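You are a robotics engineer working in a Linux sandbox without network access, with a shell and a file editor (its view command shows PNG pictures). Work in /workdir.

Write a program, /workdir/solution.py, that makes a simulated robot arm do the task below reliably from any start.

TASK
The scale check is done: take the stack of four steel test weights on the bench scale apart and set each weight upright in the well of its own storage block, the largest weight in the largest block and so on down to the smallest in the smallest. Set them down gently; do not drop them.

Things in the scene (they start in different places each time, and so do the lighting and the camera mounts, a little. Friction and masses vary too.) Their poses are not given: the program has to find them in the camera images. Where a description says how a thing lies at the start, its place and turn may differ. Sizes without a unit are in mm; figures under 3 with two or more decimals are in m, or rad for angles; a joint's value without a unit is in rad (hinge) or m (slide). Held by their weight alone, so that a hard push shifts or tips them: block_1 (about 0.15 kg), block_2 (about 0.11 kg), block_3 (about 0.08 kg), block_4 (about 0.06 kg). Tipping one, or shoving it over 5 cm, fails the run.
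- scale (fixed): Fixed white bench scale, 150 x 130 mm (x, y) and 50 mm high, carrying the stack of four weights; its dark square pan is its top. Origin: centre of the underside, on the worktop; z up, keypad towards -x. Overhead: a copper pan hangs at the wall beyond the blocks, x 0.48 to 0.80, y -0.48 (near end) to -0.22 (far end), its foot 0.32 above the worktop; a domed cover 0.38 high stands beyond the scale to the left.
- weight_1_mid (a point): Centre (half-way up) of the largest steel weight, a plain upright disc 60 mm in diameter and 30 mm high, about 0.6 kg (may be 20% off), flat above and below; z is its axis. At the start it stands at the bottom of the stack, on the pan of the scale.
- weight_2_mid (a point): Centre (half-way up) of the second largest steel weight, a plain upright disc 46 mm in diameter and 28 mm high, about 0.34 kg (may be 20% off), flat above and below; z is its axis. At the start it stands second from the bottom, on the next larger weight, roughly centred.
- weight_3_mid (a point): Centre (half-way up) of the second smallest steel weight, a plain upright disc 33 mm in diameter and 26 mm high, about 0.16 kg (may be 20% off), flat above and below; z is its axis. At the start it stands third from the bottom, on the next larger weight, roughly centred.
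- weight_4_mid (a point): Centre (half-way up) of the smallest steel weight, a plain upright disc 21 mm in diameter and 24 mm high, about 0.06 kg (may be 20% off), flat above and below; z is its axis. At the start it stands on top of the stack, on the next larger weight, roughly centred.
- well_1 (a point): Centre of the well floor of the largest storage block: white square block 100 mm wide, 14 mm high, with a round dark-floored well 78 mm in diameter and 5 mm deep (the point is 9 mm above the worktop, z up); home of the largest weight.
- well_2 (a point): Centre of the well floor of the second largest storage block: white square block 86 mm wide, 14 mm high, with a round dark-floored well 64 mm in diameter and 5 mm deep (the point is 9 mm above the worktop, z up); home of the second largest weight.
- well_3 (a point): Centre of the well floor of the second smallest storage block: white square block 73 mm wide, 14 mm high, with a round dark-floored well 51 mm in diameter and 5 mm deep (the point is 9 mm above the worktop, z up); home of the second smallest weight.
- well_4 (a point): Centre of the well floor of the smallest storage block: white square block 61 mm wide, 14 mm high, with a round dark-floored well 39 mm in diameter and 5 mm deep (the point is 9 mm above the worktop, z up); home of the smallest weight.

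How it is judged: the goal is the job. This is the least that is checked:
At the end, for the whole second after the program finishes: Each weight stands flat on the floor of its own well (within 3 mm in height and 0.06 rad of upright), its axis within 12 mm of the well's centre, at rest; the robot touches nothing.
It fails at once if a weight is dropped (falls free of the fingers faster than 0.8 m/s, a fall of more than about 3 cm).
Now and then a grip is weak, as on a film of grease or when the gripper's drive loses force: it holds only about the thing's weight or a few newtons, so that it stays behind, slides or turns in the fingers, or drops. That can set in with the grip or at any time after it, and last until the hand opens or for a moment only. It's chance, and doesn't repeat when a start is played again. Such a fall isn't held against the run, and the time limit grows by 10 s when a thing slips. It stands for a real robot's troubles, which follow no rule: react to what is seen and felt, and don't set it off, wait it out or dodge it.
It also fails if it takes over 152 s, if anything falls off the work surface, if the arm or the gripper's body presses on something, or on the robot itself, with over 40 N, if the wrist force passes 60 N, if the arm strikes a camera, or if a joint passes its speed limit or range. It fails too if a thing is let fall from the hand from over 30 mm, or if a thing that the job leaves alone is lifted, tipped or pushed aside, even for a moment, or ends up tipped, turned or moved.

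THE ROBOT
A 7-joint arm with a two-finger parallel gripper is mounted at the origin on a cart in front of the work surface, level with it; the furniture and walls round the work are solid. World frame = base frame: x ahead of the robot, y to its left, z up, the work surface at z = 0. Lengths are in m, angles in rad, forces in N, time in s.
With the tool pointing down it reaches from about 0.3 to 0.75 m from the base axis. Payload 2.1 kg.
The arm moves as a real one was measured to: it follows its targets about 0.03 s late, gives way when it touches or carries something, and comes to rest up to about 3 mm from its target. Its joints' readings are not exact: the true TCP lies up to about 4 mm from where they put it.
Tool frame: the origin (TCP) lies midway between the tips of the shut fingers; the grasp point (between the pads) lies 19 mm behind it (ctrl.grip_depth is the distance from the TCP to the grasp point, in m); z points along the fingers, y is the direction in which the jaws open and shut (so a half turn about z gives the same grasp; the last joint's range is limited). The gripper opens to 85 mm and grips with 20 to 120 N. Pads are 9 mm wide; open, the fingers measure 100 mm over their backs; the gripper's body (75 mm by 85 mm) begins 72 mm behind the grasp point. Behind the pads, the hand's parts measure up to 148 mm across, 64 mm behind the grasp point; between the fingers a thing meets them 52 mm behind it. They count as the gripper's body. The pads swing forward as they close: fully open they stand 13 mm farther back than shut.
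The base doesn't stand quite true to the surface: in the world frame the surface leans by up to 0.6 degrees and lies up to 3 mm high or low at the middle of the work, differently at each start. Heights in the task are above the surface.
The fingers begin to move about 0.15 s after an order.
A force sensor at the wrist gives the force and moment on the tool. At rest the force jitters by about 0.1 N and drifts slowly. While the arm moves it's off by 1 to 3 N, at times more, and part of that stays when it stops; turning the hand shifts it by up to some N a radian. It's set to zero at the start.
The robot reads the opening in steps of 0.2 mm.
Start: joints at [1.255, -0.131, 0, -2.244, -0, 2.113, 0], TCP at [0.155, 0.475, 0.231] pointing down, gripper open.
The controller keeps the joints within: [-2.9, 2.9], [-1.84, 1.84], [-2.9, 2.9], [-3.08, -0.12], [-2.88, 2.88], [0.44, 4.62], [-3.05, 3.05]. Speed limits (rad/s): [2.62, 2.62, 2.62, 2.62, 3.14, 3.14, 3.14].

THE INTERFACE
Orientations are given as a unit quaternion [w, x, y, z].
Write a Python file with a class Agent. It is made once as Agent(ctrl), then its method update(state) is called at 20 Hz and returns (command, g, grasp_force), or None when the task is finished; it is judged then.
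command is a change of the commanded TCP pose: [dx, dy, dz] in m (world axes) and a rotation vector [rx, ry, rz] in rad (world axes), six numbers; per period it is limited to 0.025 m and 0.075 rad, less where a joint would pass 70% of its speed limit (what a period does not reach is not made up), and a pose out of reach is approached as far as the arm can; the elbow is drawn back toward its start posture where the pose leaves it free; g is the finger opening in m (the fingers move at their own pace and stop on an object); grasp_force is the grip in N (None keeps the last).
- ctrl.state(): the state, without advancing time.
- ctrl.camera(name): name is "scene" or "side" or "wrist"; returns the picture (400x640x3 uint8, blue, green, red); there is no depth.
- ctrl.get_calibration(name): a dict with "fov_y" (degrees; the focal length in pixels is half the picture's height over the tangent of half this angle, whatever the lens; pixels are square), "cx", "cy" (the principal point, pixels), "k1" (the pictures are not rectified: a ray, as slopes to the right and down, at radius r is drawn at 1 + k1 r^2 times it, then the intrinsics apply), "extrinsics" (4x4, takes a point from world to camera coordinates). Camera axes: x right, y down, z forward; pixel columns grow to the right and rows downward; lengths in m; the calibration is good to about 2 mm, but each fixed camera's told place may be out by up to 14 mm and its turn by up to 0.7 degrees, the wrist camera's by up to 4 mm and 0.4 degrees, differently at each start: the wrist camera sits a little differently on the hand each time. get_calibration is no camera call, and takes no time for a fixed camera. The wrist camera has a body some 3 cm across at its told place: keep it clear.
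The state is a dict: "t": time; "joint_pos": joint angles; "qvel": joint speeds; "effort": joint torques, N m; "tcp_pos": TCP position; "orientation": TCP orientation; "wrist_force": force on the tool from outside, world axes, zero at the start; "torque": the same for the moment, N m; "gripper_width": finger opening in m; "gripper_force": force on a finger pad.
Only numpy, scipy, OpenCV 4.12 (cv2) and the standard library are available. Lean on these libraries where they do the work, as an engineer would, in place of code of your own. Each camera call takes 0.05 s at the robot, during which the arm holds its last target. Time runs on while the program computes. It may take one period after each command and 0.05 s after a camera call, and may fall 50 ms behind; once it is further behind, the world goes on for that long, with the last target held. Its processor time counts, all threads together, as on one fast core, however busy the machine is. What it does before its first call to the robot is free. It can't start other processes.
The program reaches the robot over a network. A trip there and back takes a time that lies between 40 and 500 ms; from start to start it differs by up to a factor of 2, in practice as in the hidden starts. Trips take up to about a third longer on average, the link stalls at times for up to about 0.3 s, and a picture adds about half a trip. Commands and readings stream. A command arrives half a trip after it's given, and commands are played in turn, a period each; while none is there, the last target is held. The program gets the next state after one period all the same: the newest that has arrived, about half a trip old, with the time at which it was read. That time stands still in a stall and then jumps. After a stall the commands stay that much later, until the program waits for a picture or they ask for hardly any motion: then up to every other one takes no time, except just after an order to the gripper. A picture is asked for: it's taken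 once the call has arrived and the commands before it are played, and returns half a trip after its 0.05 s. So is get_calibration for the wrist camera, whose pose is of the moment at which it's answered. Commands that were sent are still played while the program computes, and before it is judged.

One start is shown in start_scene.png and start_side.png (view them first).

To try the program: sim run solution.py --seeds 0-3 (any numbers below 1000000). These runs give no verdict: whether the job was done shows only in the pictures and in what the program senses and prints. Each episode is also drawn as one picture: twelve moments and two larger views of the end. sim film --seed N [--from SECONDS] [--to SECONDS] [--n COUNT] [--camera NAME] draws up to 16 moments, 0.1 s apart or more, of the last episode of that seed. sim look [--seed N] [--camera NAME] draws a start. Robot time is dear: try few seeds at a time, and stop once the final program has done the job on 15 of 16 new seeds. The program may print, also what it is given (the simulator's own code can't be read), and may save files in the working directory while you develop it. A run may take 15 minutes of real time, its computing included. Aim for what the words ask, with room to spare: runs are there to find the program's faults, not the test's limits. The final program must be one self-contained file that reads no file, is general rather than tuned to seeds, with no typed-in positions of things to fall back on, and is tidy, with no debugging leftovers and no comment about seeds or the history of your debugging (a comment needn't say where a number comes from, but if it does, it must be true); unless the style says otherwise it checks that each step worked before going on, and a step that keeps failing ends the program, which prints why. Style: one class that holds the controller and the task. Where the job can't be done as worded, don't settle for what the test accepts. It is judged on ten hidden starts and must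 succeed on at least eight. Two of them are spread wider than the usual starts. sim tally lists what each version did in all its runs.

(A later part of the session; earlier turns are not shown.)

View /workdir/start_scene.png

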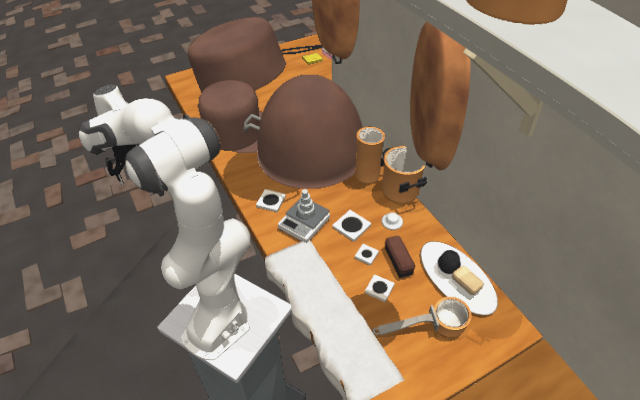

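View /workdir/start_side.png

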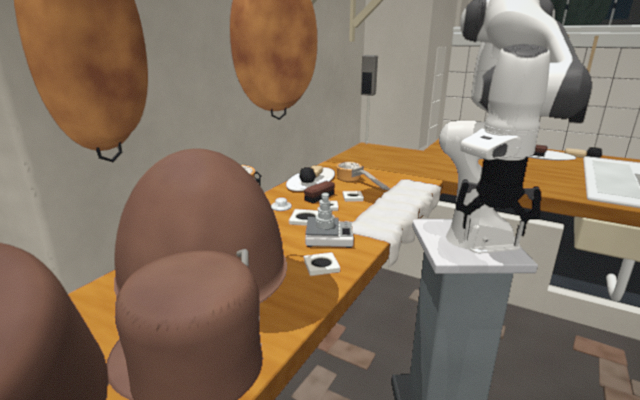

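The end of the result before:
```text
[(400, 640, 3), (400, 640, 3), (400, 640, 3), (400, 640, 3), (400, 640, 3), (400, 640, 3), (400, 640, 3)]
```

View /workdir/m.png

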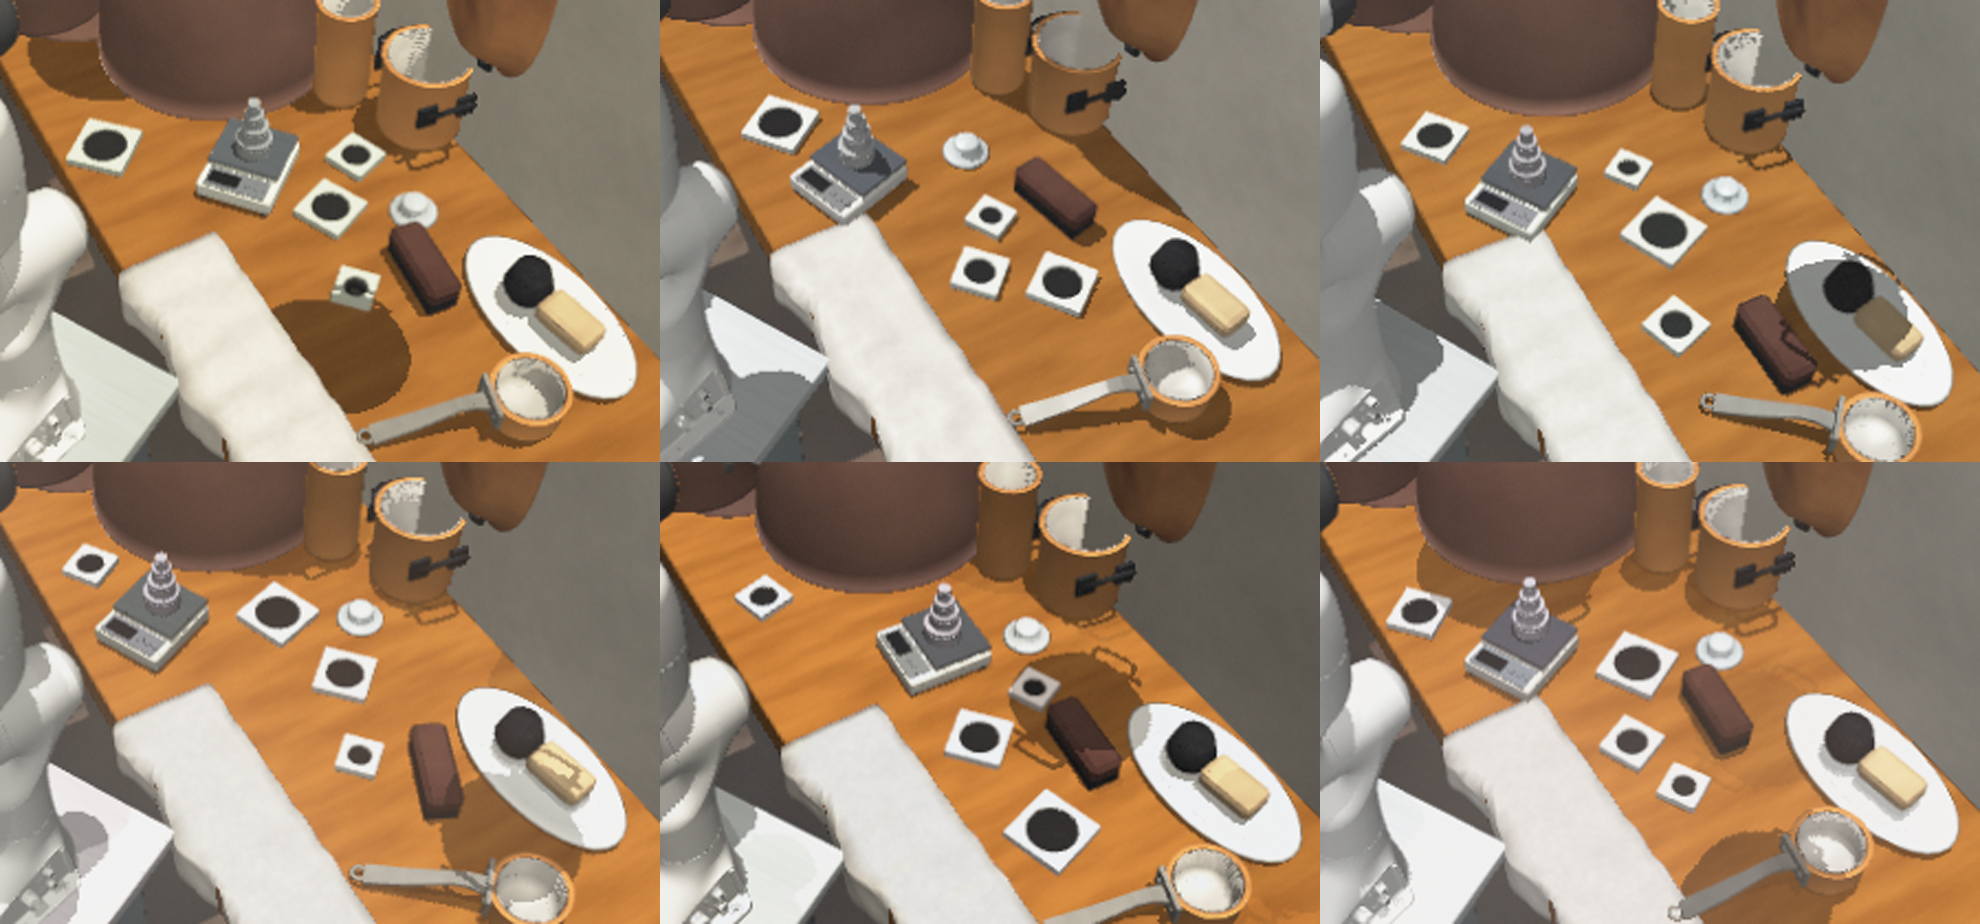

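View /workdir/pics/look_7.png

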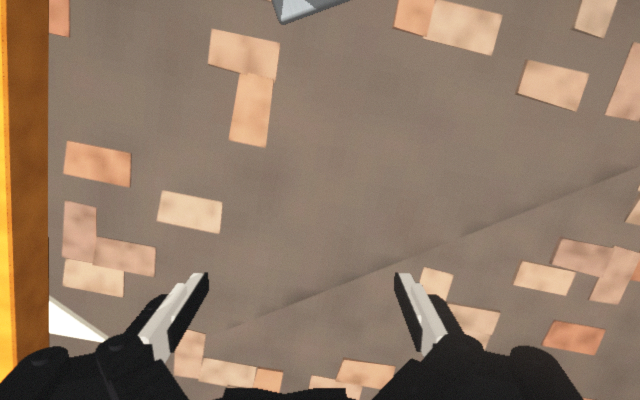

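```bash
cd /workdir; mkdir -p d; cat > p0.py <<'E'
import numpy as np,cv2,pickle
np.set_printoptions(precision=4,suppress=True)
class Agent:
    def __init__(s,c): s.c=c
    def update(s,st):
        print(st, s.c.grip_depth)
        o={}
        for n in ['scene','side','wrist']:
            k=s.c.get_calibration(n); print(n,k,np.linalg.inv(k['extrinsics']),s.c.state()['t']); o[n]=(s.c.camera(n),k); print(s.c.state()['t'])
        pickle.dump((o,st),open('d/p0.pkl','wb'))
        return None
E
sim run p0.py --seeds 1
```

```text
seed 1: ran (2.05 s)
  peaks (forces smoothed over 0.04 s; joint_speed as a share of its limit): {'wrist_N': 0.03, 'joint_speed': 0.0}
  printed:
    {'t': 0.0, 'joint_pos': array([ 1.255 , -0.1322,  0.    , -2.2461, -0.    ,  2.1119, -0.    ]), 'qvel': array([-0.0012, -0.0004,  0.0016,  0.0008,  0.0009,  0.0012,  0.0006]), 'effort': array([ -0.2504, -26.5608,  -0.312 ,  24.1237,   0.722 ,   2.7636,
            -0.0313]), 'tcp_pos': array([0.155 , 0.4742, 0.2307]), 'orientation': array([ 0.0006,  0.8095,  0.5871, -0.0008]), 'wrist_force': array([0., 0., 0.]), 'torque': array([ 0.0041, -0.0094,  0.0028]), 'gripper_force': 0.0, 'gripper_width': 0.08535999999999999} 0.0187
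    scene {'fov_y': 43.941173919234, 'cx': 316.38887861260855, 'cy': 190.16775402163873, 'k1': -0.15632271337131023, 'extrinsics': array([[ 0.5207, -0.8537, -0.0098, -0.2885],
           [-0.6159, -0.3677, -0.6967,  0.3939],
           [ 0.5911,  0.3688, -0.7173,  1.5161],
           [ 0.    ,  0.    ,  0.    ,  1.    ]])} [[ 0.5207 -0.6159  0.5911 -0.5033]
     [-0.8537 -0.3677  0.3688 -0.6606]
     [-0.0098 -0.6967 -0.7173  1.3591]
     [ 0.      0.      0.      1.    ]] 0.0
    0.1667
    side {'fov_y': 51.882827016634145, 'cx': 318.3737973780091, 'cy': 202.65007195263317, 'k1': 0.012441531757736034, 'extrinsics': array([[-0.9996,  0.0265,  0.0037,  0.4929],
           [ 0.0073,  0.4011, -0.916 ,  0.1079],
           [-0.0257, -0.9156, -0.4012,  1.3574],
           [ 0.    ,  0.    ,  0.    ,  1.    ]])} [[-0.9996  0.0073 -0.0257  0.5268]
     [ 0.0265  0.4011 -0.9156  1.1866]
     [ 0.0037 -0.916  -0.4012  0.6416]
     [ 0.      0.      0.      1.    ]] 0.1667
    0.375
    wrist {'fov_y': 55.62807333921605, 'cx': 321.4984913440082, 'cy': 205.89695288620726, 'k1': -0.01378619586476595, 'extrinsics': array([[-0.9504,  0.3111, -0.0012, -0.0073],
           [ 0.298 ,  0.9115,  0.2834, -0.5157],
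           [ 0.0892,  0.269 , -0.959 ,  0.267 ],
           [ 0.    ,  0.    ,  0.    ,  1.    ]])} [[-0.9504  0.298   0.0892  0.1229]
     [ 0.3111  0.9115  0.269   0.4005]
     [-0.0012  0.2834 -0.959   0.4022]
     [ 0.      0.      0.      1.    ]] 0.4833
    0.7
1 run
```

```bash
cd /workdir; cat > u.py <<'E'
import numpy as np,cv2,pickle
np.set_printoptions(precision=4,suppress=True)
def proj(k,P):
    E=np.array(k['extrinsics']);q=P@E[:3,:3].T+E[:3,3];s=q[...,:2]/q[...,2:]
    f=200/np.tan(np.radians(k['fov_y'])/2)
    return s*(1+k['k1']*(s**2).sum(-1,keepdims=True))*f+[k['cx'],k['cy']]
def top(im,k,z,x0=0.1,x1=1.0,y0=-.6,y1=.6,r=.001):
    X,Y=np.meshgrid(np.arange(x1,x0,-r),np.arange(y1,y0,-r),indexing='ij')
    uv=proj(k,np.stack([X,Y,X*0+z],-1)).astype('f4')
    o=cv2.remap(im,uv[...,0],uv[...,1],cv2.INTER_CUBIC)
    for x in np.arange(x0,x1,.1): cv2.line(o,(0,int((x1-x)/r)),(5000,int((x1-x)/r)),(0,255,0));cv2.putText(o,'%.1f'%x,(0,int((x1-x)/r)),0,.5,(0,255,255))
    for y in np.arange(y0,y1,.1): cv2.line(o,(int((y1-y)/r),0),(int((y1-y)/r),5000),(0,255,0));cv2.putText(o,'%.1f'%y,(int((y1-y)/r),15),0,.5,(0,255,255))
    return o
E
python3 -c "
from u import *
o,st=pickle.load(open('d/p0.pkl','rb'))
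cv2.imwrite('m.png',top(*o['scene'],0.012))"
```

View /workdir/m.png

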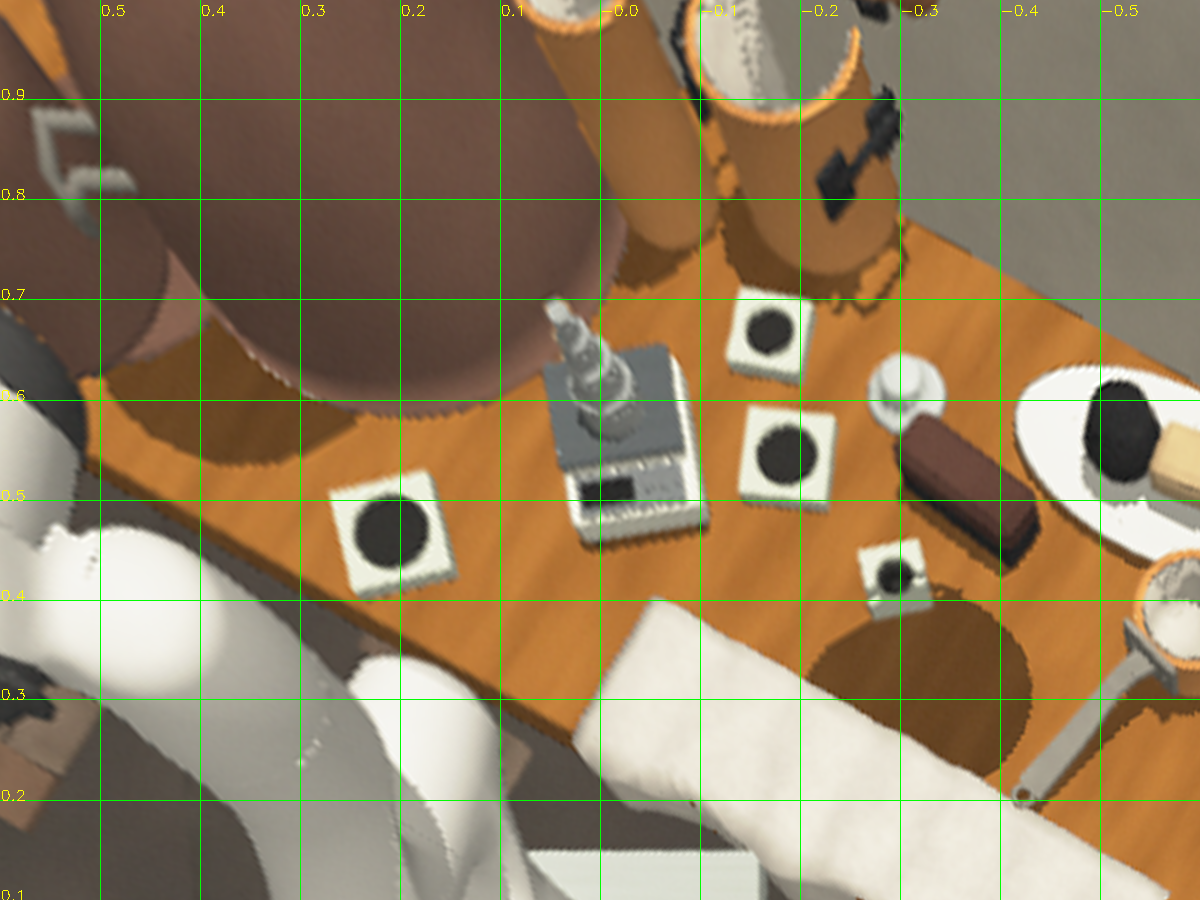

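```bash
cd /workdir; time (for s in $(seq 7 60); do p=$(sim look --seed $s --camera scene | cut -d' ' -f2); cp $p d/scene_$s.png; done); for s in 1 2 3 4 5 6; do cp pics/look_$s.png d/scene_$s.png; done
cat > reg.py <<'E'
from u import *
o,st=pickle.load(open('d/p0.pkl','rb'))
ref,k=o['scene']; sift=cv2.SIFT_create(); k0,d0=sift.detectAndCompute(ref,None)
R={}
for s in range(1,61):
    im=cv2.imread(f'd/scene_{s}.png'); k1,d1=sift.detectAndCompute(im,None)
    m=[a for a,b in cv2.BFMatcher().knnMatch(d1,d0,k=2) if a.distance<.75*b.distance]
    H,inl=cv2.estimateAffinePartial2D(np.float32([k1[a.queryIdx].pt for a in m]),np.float32([k0[a.trainIdx].pt for a in m]))
    R[s]=cv2.warpAffine(im,H,(640,400),flags=cv2.INTER_CUBIC)
pickle.dump((R,k),open('d/reg.pkl','wb'))
T=[top(R[s],k,.012,.2,.8,-.6,.4,.0025) for s in range(1,31)]
cv2.imwrite('m.png',np.vstack([np.hstack(T[i:i+5]) for i in range(0,30,5)]))
E
python3 reg.py
```

View /workdir/m.png

```text

real	2m18.486s
user	0m1.441s
sys	0m0.426s
```

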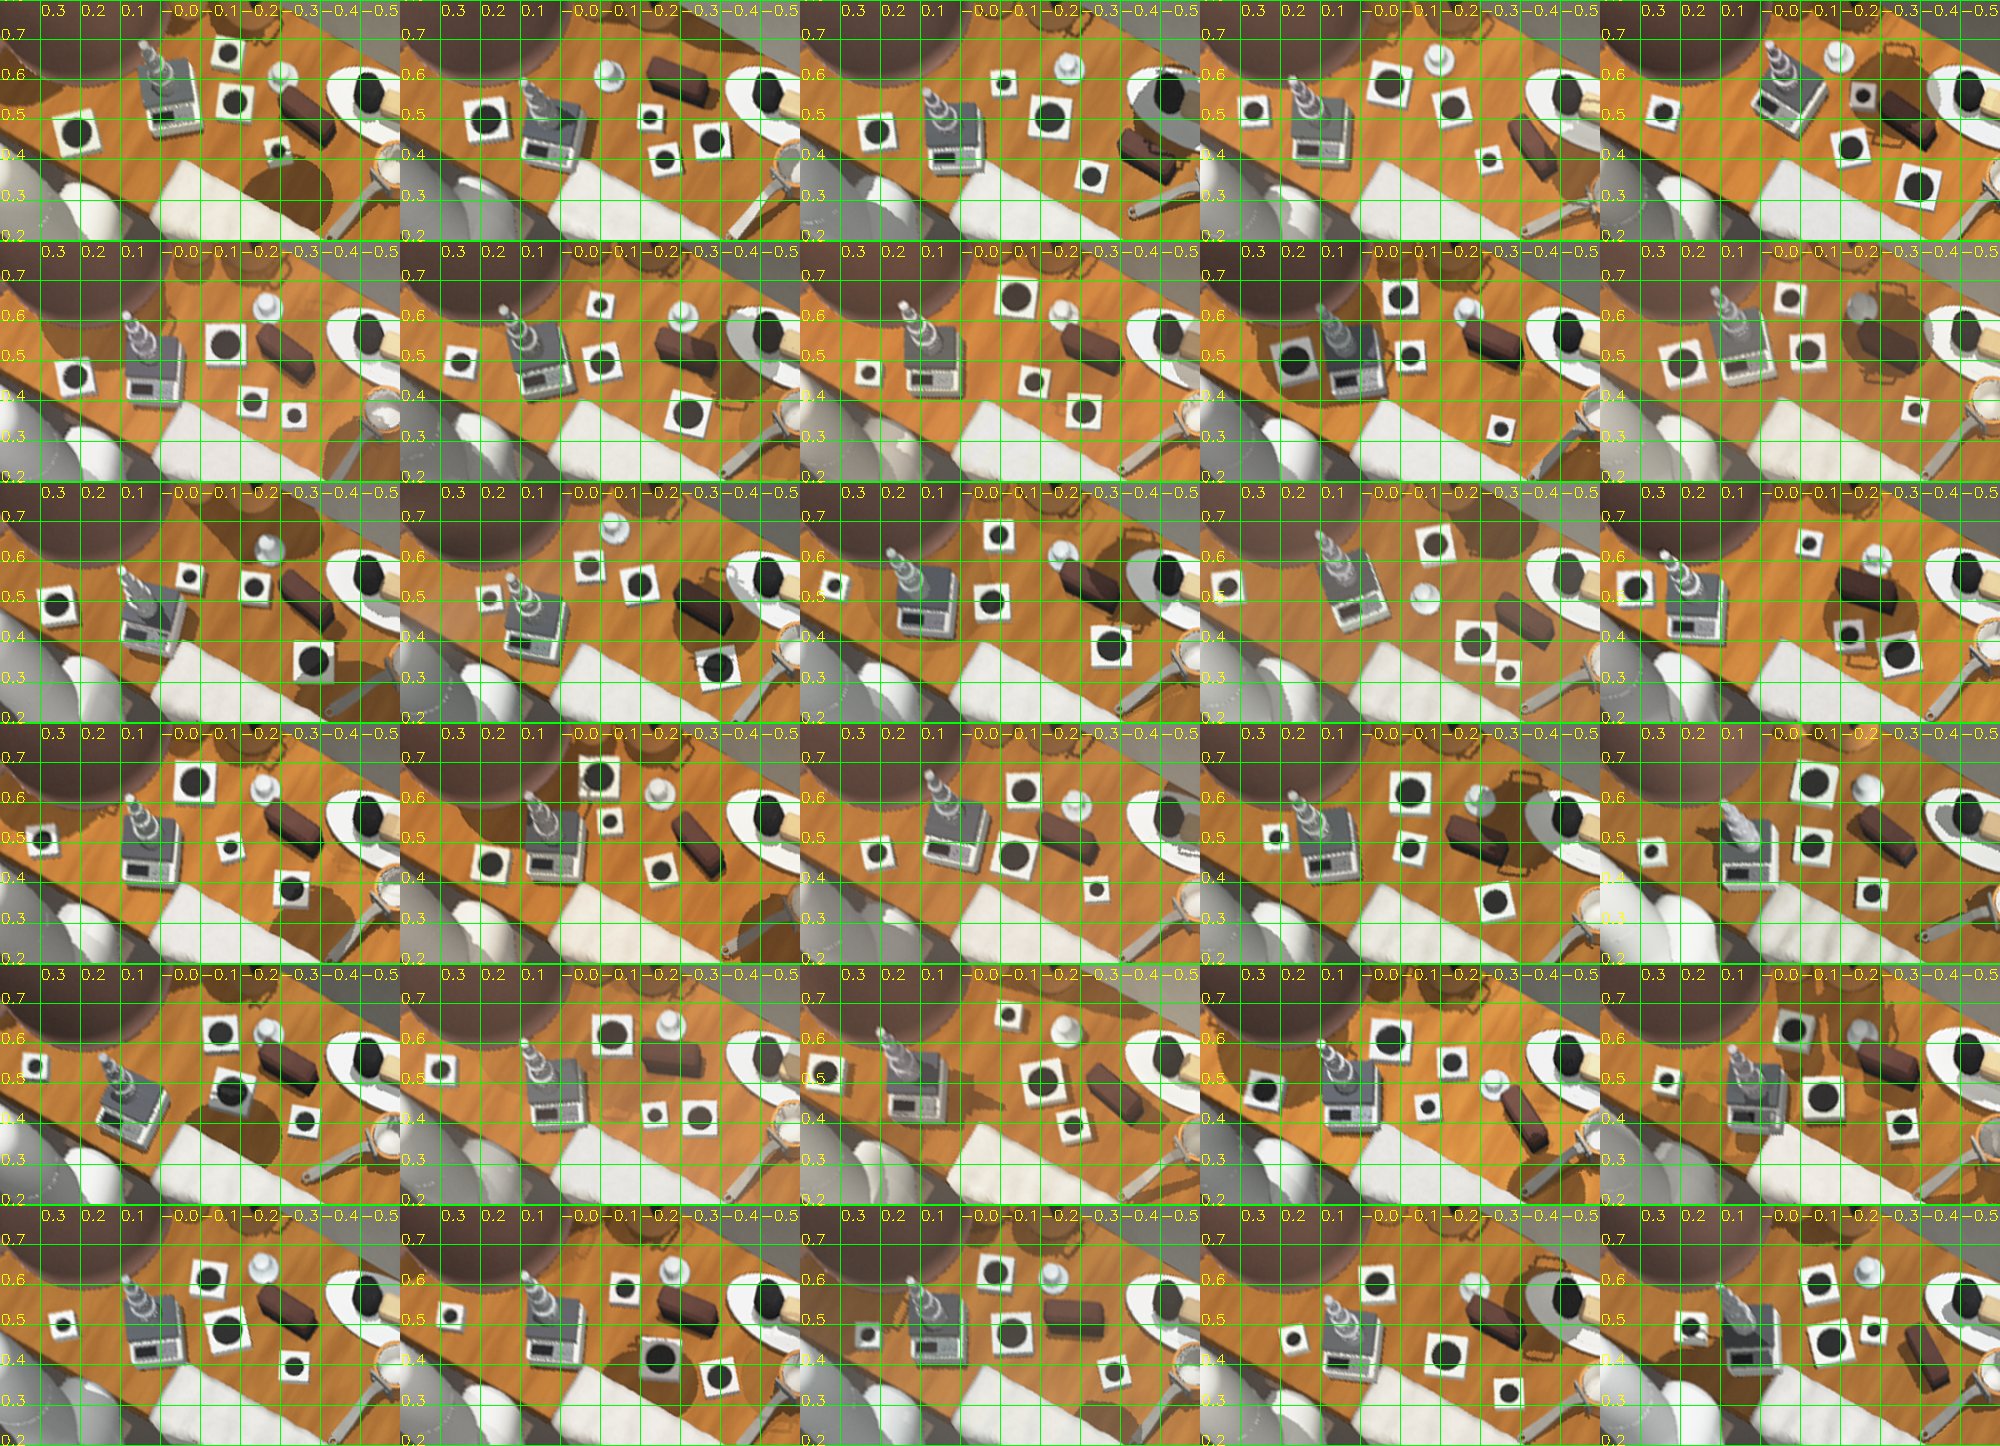

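```bash
cd /workdir; cat > p1.py <<'E'
import numpy as np,cv2,pickle
from scipy.spatial.transform import Rotation as R
np.set_printoptions(precision=4,suppress=True)
def down(y): return R.from_euler('z',y)*R.from_euler('x',np.pi)
class Agent:
    def __init__(s,c): s.c=c; s.gen=None; s.g=.085; s.f=40; s.D=[]; s.L=[]
    def update(s,st):
        s.st=st
        if s.gen is None:
            s.p=st['tcp_pos'].copy(); s.r=R.from_quat(st['orientation'],scalar_first=True); s.gen=s.run()
        c=next(s.gen,None); s.L.append((st,s.p.copy(),s.g))
        if c is None: pickle.dump((s.D,s.L),open('d/p1.pkl','wb')); return None
        return c,s.g,s.f
    def wait(s,n):
        for i in range(n): yield np.zeros(6)
    def move(s,p,yaw=0,v=.25):
        d=np.array(p)-s.p; w=(down(yaw)*s.r.inv()).as_rotvec()
        n=int(max(np.linalg.norm(d)/v*1.875,np.linalg.norm(w)/1.2*1.875,.5)*20)
        u=np.linspace(0,1,n+1); u=np.diff(u**3*(10-15*u+6*u*u))
        for a in u:
            s.p=s.p+a*d; yield np.r_[a*d,a*w]
        s.r=down(yaw)
    def snap(s):
        yield from s.wait(10)
        im=s.c.camera('wrist'); k=s.c.get_calibration('wrist'); st=s.c.state(); s.D.append((im,k,st))
        T=np.eye(4);T[:3,:3]=R.from_quat(st['orientation'],scalar_first=True).as_matrix();T[:3,3]=st['tcp_pos']
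        M=np.linalg.inv(k['extrinsics']@T)
        print(round(st['t'],2),s.p,st['tcp_pos']-s.p,(R.from_matrix(T[:3,:3])*s.r.inv()).as_rotvec(),st['wrist_force'],M[:3,3],R.from_matrix(M[:3,:3]).as_rotvec(),st['gripper_width'])
    def run(s):
        for p,y in [((.42,.15,.3),0),((.45,-.1,.3),0),((.53,-.05,.24),0),((.55,-.05,.18),0),((.55,-.05,.18),1.),((.55,-.05,.18),-1.),((.50,-.05,.18),0),((.47,.21,.18),0),((.47,.21,.07),0)]:
            yield from s.move(p,y); yield from s.snap()
        for g in (.06,.03,0):
            s.g=g; yield from s.wait(15); yield from s.snap()
E
sim run p1.py --seeds 1; python3 -c "
from u import *
D,L=pickle.load(open('d/p1.pkl','rb'))
T=[d[0] for d in D]
cv2.imwrite('m.png',np.vstack([np.hstack(T[i:i+3]) for i in range(0,12,3)]))"
```

View /workdir/m.png

```text
seed 1: ran (28.75 s)
  peaks (forces smoothed over 0.04 s; joint_speed as a share of its limit): {'wrist_N': 3.6, 'joint_speed': 0.38}
  printed:
    3.92 [0.42 0.15 0.3 ] [-0.0003  0.0005 -0.0002] [-0.0008 -0.0044 -0.0003] [-1.025   0.0684  0.0875] [-0.0804 -0.0076 -0.1714] [-0.228   0.2261 -1.5585] 0.085008
    6.61 [ 0.45 -0.1   0.3 ] [-0.0012  0.001   0.0002] [-0.0019  0.0002 -0.0002] [-1.2201  0.2107 -0.0343] [-0.0804 -0.0076 -0.1714] [-0.228   0.2261 -1.5585] 0.085008
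    8.23 [ 0.53 -0.05  0.24] [0.0002 0.0006 0.0002] [-0.0029 -0.002   0.0009] [-0.8914  0.1464 -0.0803] [-0.0804 -0.0076 -0.1714] [-0.228   0.2261 -1.5585] 0.085008
    9.57 [ 0.55 -0.05  0.18] [-0.0005  0.001  -0.0003] [-0.0012  0.0004 -0.0004] [-1.0651  0.0024  0.1101] [-0.0804 -0.0076 -0.1714] [-0.2281  0.2261 -1.5585] 0.085008
    11.95 [ 0.55 -0.05  0.18] [-0.0005  0.0012 -0.0004] [ 0.0015  0.0004 -0.0008] [-0.3554 -0.2349  0.015 ] [-0.0804 -0.0076 -0.1714] [-0.228   0.2261 -1.5585] 0.085008
    15.88 [ 0.55 -0.05  0.18] [-0.0003  0.0015 -0.0003] [0.0008 0.0001 0.0022] [-1.6813  0.8189 -0.0189] [-0.0804 -0.0076 -0.1714] [-0.228   0.2261 -1.5585] 0.085008
    18.27 [ 0.5  -0.05  0.18] [0.     0.0013 0.0001] [ 0.0002  0.0014 -0.0008] [-0.9752  0.0673 -0.0592] [-0.0804 -0.0076 -0.1714] [-0.228   0.2261 -1.5585] 0.085008
    21.04 [0.47 0.21 0.18] [-0.0004  0.0011  0.0001] [ 0.0036 -0.003   0.0019] [-1.3918 -0.0976  0.2095] [-0.0804 -0.0076 -0.1714] [-0.228   0.2261 -1.5585] 0.085008
    22.66 [0.47 0.21 0.07] [0.0006 0.0007 0.0001] [-0.0001 -0.0028  0.0025] [-1.0269  0.1103  0.1871] [-0.0804 -0.0076 -0.1714] [-0.228   0.2261 -1.5585] 0.085008
    24.24 [0.47 0.21 0.07] [ 0.0005  0.0006 -0.0001] [-0.0018 -0.0029 -0.0001] [-1.2494 -0.0271  0.1488] [-0.0804 -0.0076 -0.1714] [-0.228   0.2261 -1.5585] 0.060016
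    25.82 [0.47 0.21 0.07] [ 0.0004  0.0005 -0.0002] [-0.0019 -0.0027 -0.0002] [-1.0179 -0.0724  0.1839] [-0.0804 -0.0076 -0.1714] [-0.228   0.2261 -1.5585] 0.02992
    27.4 [0.47 0.21 0.07] [ 0.0004  0.0005 -0.0003] [-0.002  -0.0026 -0.0002] [-0.8612  0.1781  0.1109] [-0.0804 -0.0076 -0.1714] [-0.228   0.2261 -1.5585] 0.0
seed 1 drawn, picture: /workdir/pics/film_2_1.png
1 run
```

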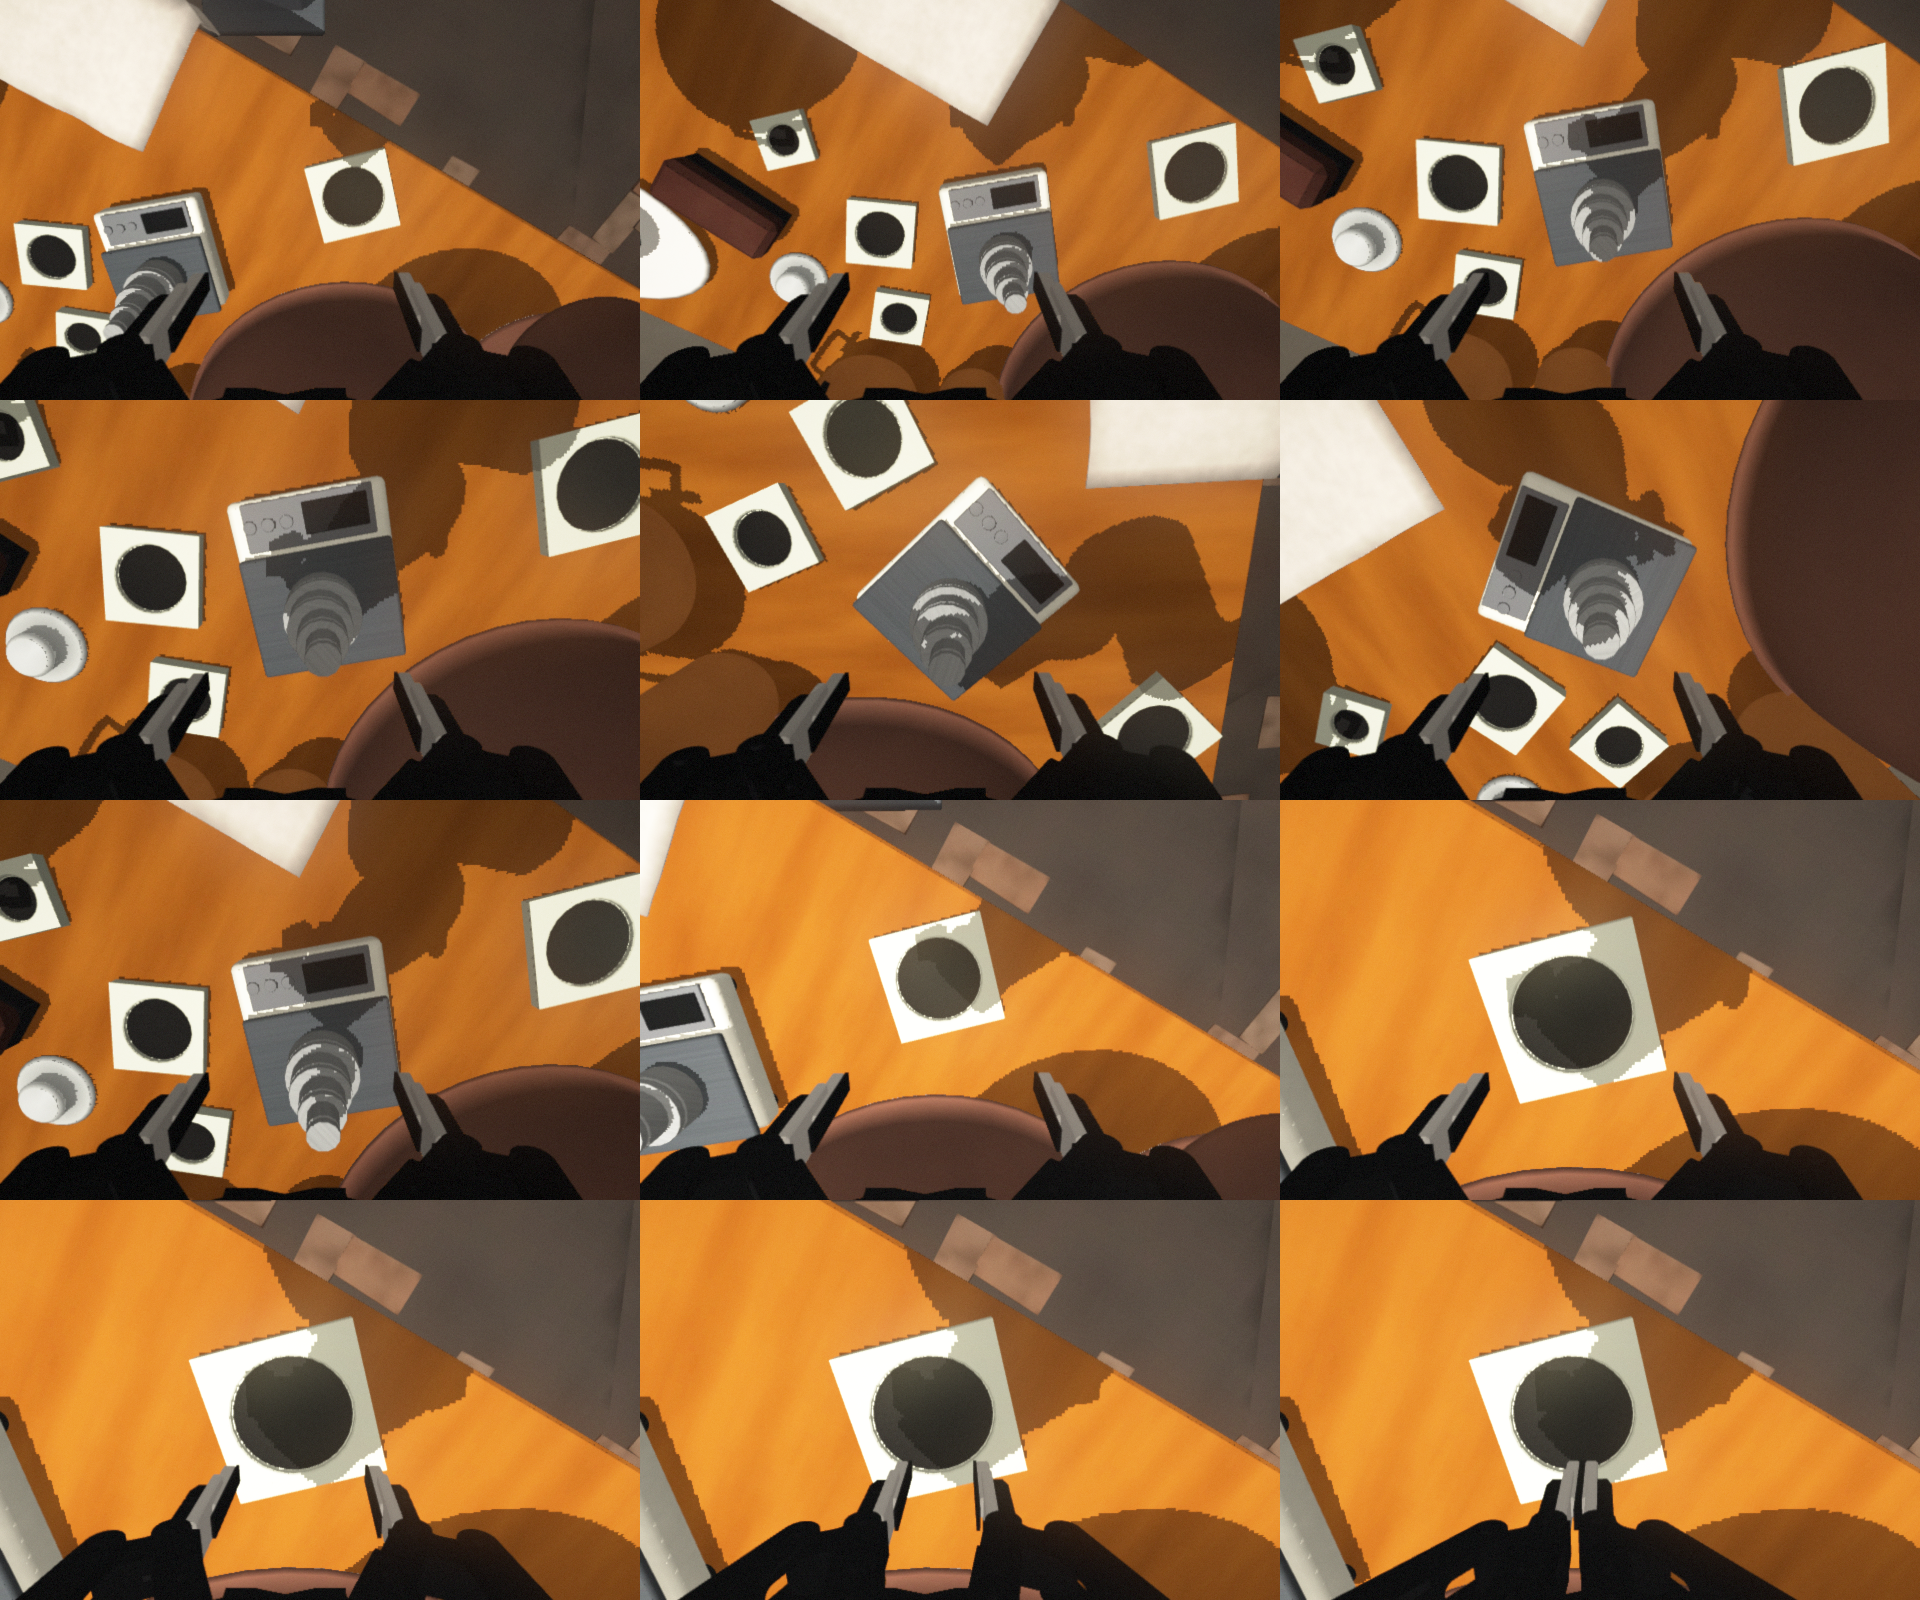

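```bash
cd /workdir; python3 -c "
from u import *
D,L=pickle.load(open('d/p1.pkl','rb'))
T=[]
for i in (2,3,4,5,6,11):
    im,k,st=D[i]
    u,v=proj(k,np.array([.555,-.05,.1]) if i<11 else st['tcp_pos']); print(u,v)
    c=cv2.resize(im[int(v)-80:int(v)+80,int(u)-80:int(u)+80],None,fx=4,fy=4,interpolation=cv2.INTER_CUBIC)
    if i==11: cv2.circle(c,(322,322),3,(0,0,255))
    T.append(c)
cv2.imwrite('m.png',np.vstack([np.hstack(T[i:i+3]) for i in range(0,6,3)]))
for st,p,g in L[60:135:2]: print(round(st['t'],3),p,st['tcp_pos']-p,st['wrist_force'])
for st,p,g in L[-80:-45]: print(round(st['t'],3),g,st['gripper_width'],st['gripper_force'],st['wrist_force'])
"
```

View /workdir/m.png

View /workdir/pics/film_2_1.png

```text
312.99830244619193 219.3473828467317
309.8613061194254 221.2632656177232
303.3434727183655 216.2643055471827
316.2701746966119 219.42581138928563
310.0181528146577 284.7009331261456
306.5908732663911 262.9329317826758
2.95 [0.4199 0.1501 0.3   ] [-0.0014  0.0021 -0.0008] [-1.2588 -0.204  -0.0345]
3.05 [0.42 0.15 0.3 ] [-0.0004  0.0009 -0.0004] [-1.0457 -0.185  -0.0107]
3.15 [0.42 0.15 0.3 ] [-0.      0.0005 -0.0002] [-0.9508  0.101   0.1528]
3.25 [0.42 0.15 0.3 ] [-0.0001  0.0006 -0.0002] [-0.8465  0.3029 -0.1692]
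3.35 [0.42 0.15 0.3 ] [-0.0002  0.0007 -0.0002] [-1.2446 -0.1507  0.2581]
3.45 [0.42 0.15 0.3 ] [-0.0002  0.0006 -0.0002] [-1.3075  0.4407  0.0239]
3.542 [0.42 0.15 0.3 ] [-0.0002  0.0005 -0.0002] [-1.2054  0.1268 -0.2653]
3.975 [0.42   0.1496 0.3   ] [-0.0003  0.0009 -0.0002] [-1.197   0.2494  0.0373]
4.075 [0.4203 0.1473 0.3   ] [-0.0006  0.0032 -0.0002] [-1.0892  0.2016 -0.294 ]
4.175 [0.421  0.1418 0.3   ] [-0.0012  0.0084 -0.0001] [-1.1574  0.3986 -0.032 ]
4.275 [0.4221 0.1322 0.3   ] [-0.0016  0.0158  0.    ] [-1.1795  0.7719 -0.1014]
4.375 [0.4238 0.1185 0.3   ] [-0.0018  0.0239 -0.0001] [-0.8758  0.7095  0.4952]
4.467 [0.4259 0.1008 0.3   ] [-0.0024  0.0332 -0.0002] [-0.9801  1.2023 -0.235 ]
4.575 [0.4284 0.0798 0.3   ] [-0.0034  0.0392 -0.0001] [-0.4626  0.8041  0.5939]
4.675 [0.4312 0.0563 0.3   ] [-0.0041  0.0438  0.0002] [-1.01   -0.1955 -0.3329]
4.775 [0.4342 0.0313 0.3   ] [-0.0046  0.0469  0.0002] [-1.0377  0.3703  0.2363]
4.875 [0.4373 0.0061 0.3   ] [-0.0047  0.0482  0.    ] [-0.7516  0.6437  0.2997]
4.975 [ 0.4402 -0.0183  0.3   ] [-0.005   0.0471 -0.0004] [-1.4097 -0.1244  0.6167]
5.067 [ 0.4429 -0.0407  0.3   ] [-0.0061  0.0461 -0.0006] [-1.6461 -0.2465 -0.0869]
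5.175 [ 0.4452 -0.0601  0.3   ] [-0.006   0.0392  0.0002] [-1.5089 -0.6168  0.2529]
5.275 [ 0.4471 -0.0759  0.3   ] [-0.0053  0.0328  0.0002] [-0.7364 -0.6153 -0.084 ]
5.375 [ 0.4485 -0.0875  0.3   ] [-0.0043  0.0256 -0.0003] [-1.2672 -0.5849 -1.0012]
5.475 [ 0.4494 -0.095   0.3   ] [-0.0034  0.0178 -0.0003] [-1.167  -0.4063 -0.1378]
5.567 [ 0.4499 -0.0988  0.3   ] [-0.0027  0.0109  0.    ] [-0.1783 -0.1004  0.5539]
5.675 [ 0.45 -0.1   0.3 ] [-0.0019  0.0041 -0.    ] [-0.895  -0.1429 -0.0289]
5.775 [ 0.45 -0.1   0.3 ] [-0.0014  0.0009 -0.0002] [-1.3224 -0.1512 -0.01  ]
5.875 [ 0.45 -0.1   0.3 ] [-0.0012  0.0006 -0.0001] [-1.2824 -0.2602 -0.0974]
5.975 [ 0.45 -0.1   0.3 ] [-0.0012  0.0012  0.0001] [-1.4705  0.2969  0.0449]
6.067 [ 0.45 -0.1   0.3 ] [-0.0013  0.0012  0.0002] [-1.2481  0.1543  0.0143]
6.175 [ 0.45 -0.1   0.3 ] [-0.0013  0.0009  0.0001] [-1.4419  0.0422 -0.0249]
6.267 [ 0.4502 -0.0999  0.2999] [-0.0014  0.0008  0.0003] [-1.4486  0.1799 -0.0425]
6.708 [ 0.4539 -0.0976  0.2971] [-0.0051 -0.0015  0.0031] [-1.354   0.1644  0.0538]
6.808 [ 0.4644 -0.091   0.2892] [-0.0154 -0.0078  0.0109] [-1.4367  0.1442 -0.09  ]
6.908 [ 0.4807 -0.0808  0.277 ] [-0.0288 -0.0158  0.0211] [-2.8164 -0.9007  0.7677]
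7.008 [ 0.4993 -0.0692  0.263 ] [-0.0371 -0.0204  0.0273] [-3.0383 -0.8949  1.0078]
7.108 [ 0.5156 -0.059   0.2508] [-0.0362 -0.0201  0.0253] [-1.7544  1.1722  0.6839]
7.208 [ 0.5261 -0.0524  0.2429] [-0.0277 -0.0153  0.0177] [-1.4757 -0.0496 -0.8587]
7.308 [ 0.5298 -0.0501  0.2401] [-0.0142 -0.0071  0.0076] [-0.7514  0.1067 -0.3392]
22.142 0.085 0.085008 0.0 [-0.7827  0.4066 -0.2524]
22.192 0.085 0.085008 0.0 [-0.9329  0.2242 -0.0853]
22.242 0.085 0.085008 0.0 [-1.0209 -0.0079  0.0269]
22.292 0.085 0.085008 0.0 [-1.0176 -0.0673  0.2154]
22.342 0.06 0.085008 0.0 [-0.93    0.111   0.1386]
22.708 0.06 0.085008 0.0 [-1.0389  0.1013 -0.0036]
22.75 0.06 0.085008 0.0 [-1.1437  0.0639  0.1491]
22.808 0.06 0.085008 0.0 [-0.9421  0.2268  0.1675]
22.858 0.06 0.085008 0.0 [-1.0169  0.2409  0.408 ]
22.908 0.06 0.085008 0.0 [-1.0417  0.1481  0.1482]
22.958 0.06 0.080256 0.0 [-1.1986  0.2413  0.0596]
23.008 0.06 0.072864 0.0 [-0.9109  0.1519  0.1117]
23.058 0.06 0.06529599999999999 0.0 [-1.2029  0.2458 -0.0987]
23.108 0.06 0.060191999999999996 0.0 [-1.1158  0.2538  0.1169]
23.158 0.06 0.060016 0.0 [-0.9553 -0.0578  0.3674]
23.208 0.06 0.060016 0.0 [-1.0489  0.2643  0.1911]
23.25 0.06 0.060016 0.0 [-1.1962 -0.072   0.2252]
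23.308 0.06 0.060016 0.0 [-1.133  -0.1625  0.0905]
23.35 0.06 0.060016 0.0 [-1.1791  0.0985  0.2993]
23.408 0.06 0.060016 0.0 [-1.1941  0.0187  0.2392]
23.458 0.06 0.060016 0.0 [-1.2134  0.2317  0.1024]
23.508 0.06 0.060016 0.0 [-1.0692  0.1846  0.2978]
23.55 0.06 0.060016 0.0 [-0.9833  0.1977  0.4301]
23.6 0.06 0.060016 0.0 [-1.0752  0.0952  0.2304]
23.658 0.06 0.060016 0.0 [-1.0643 -0.2731  0.1413]
23.708 0.06 0.060016 0.0 [-0.898   0.132   0.1335]
23.758 0.06 0.060016 0.0 [-1.0992  0.2374  0.3134]
23.808 0.06 0.060016 0.0 [-1.038   0.1028  0.2894]
23.858 0.06 0.060016 0.0 [-1.3465  0.2536  0.2232]
23.908 0.03 0.060016 0.0 [-1.088   0.164   0.1708]
24.292 0.03 0.060016 0.0 [-1.2575 -0.047   0.1214]
24.342 0.03 0.060016 0.0 [-1.0242  0.1893  0.1385]
24.392 0.03 0.060016 0.0 [-1.2456  0.126   0.1951]
24.442 0.03 0.060016 0.0 [-0.9677  0.1051 -0.0496]
24.492 0.03 0.060016 0.0 [-0.8433  0.2277  0.0852]
```

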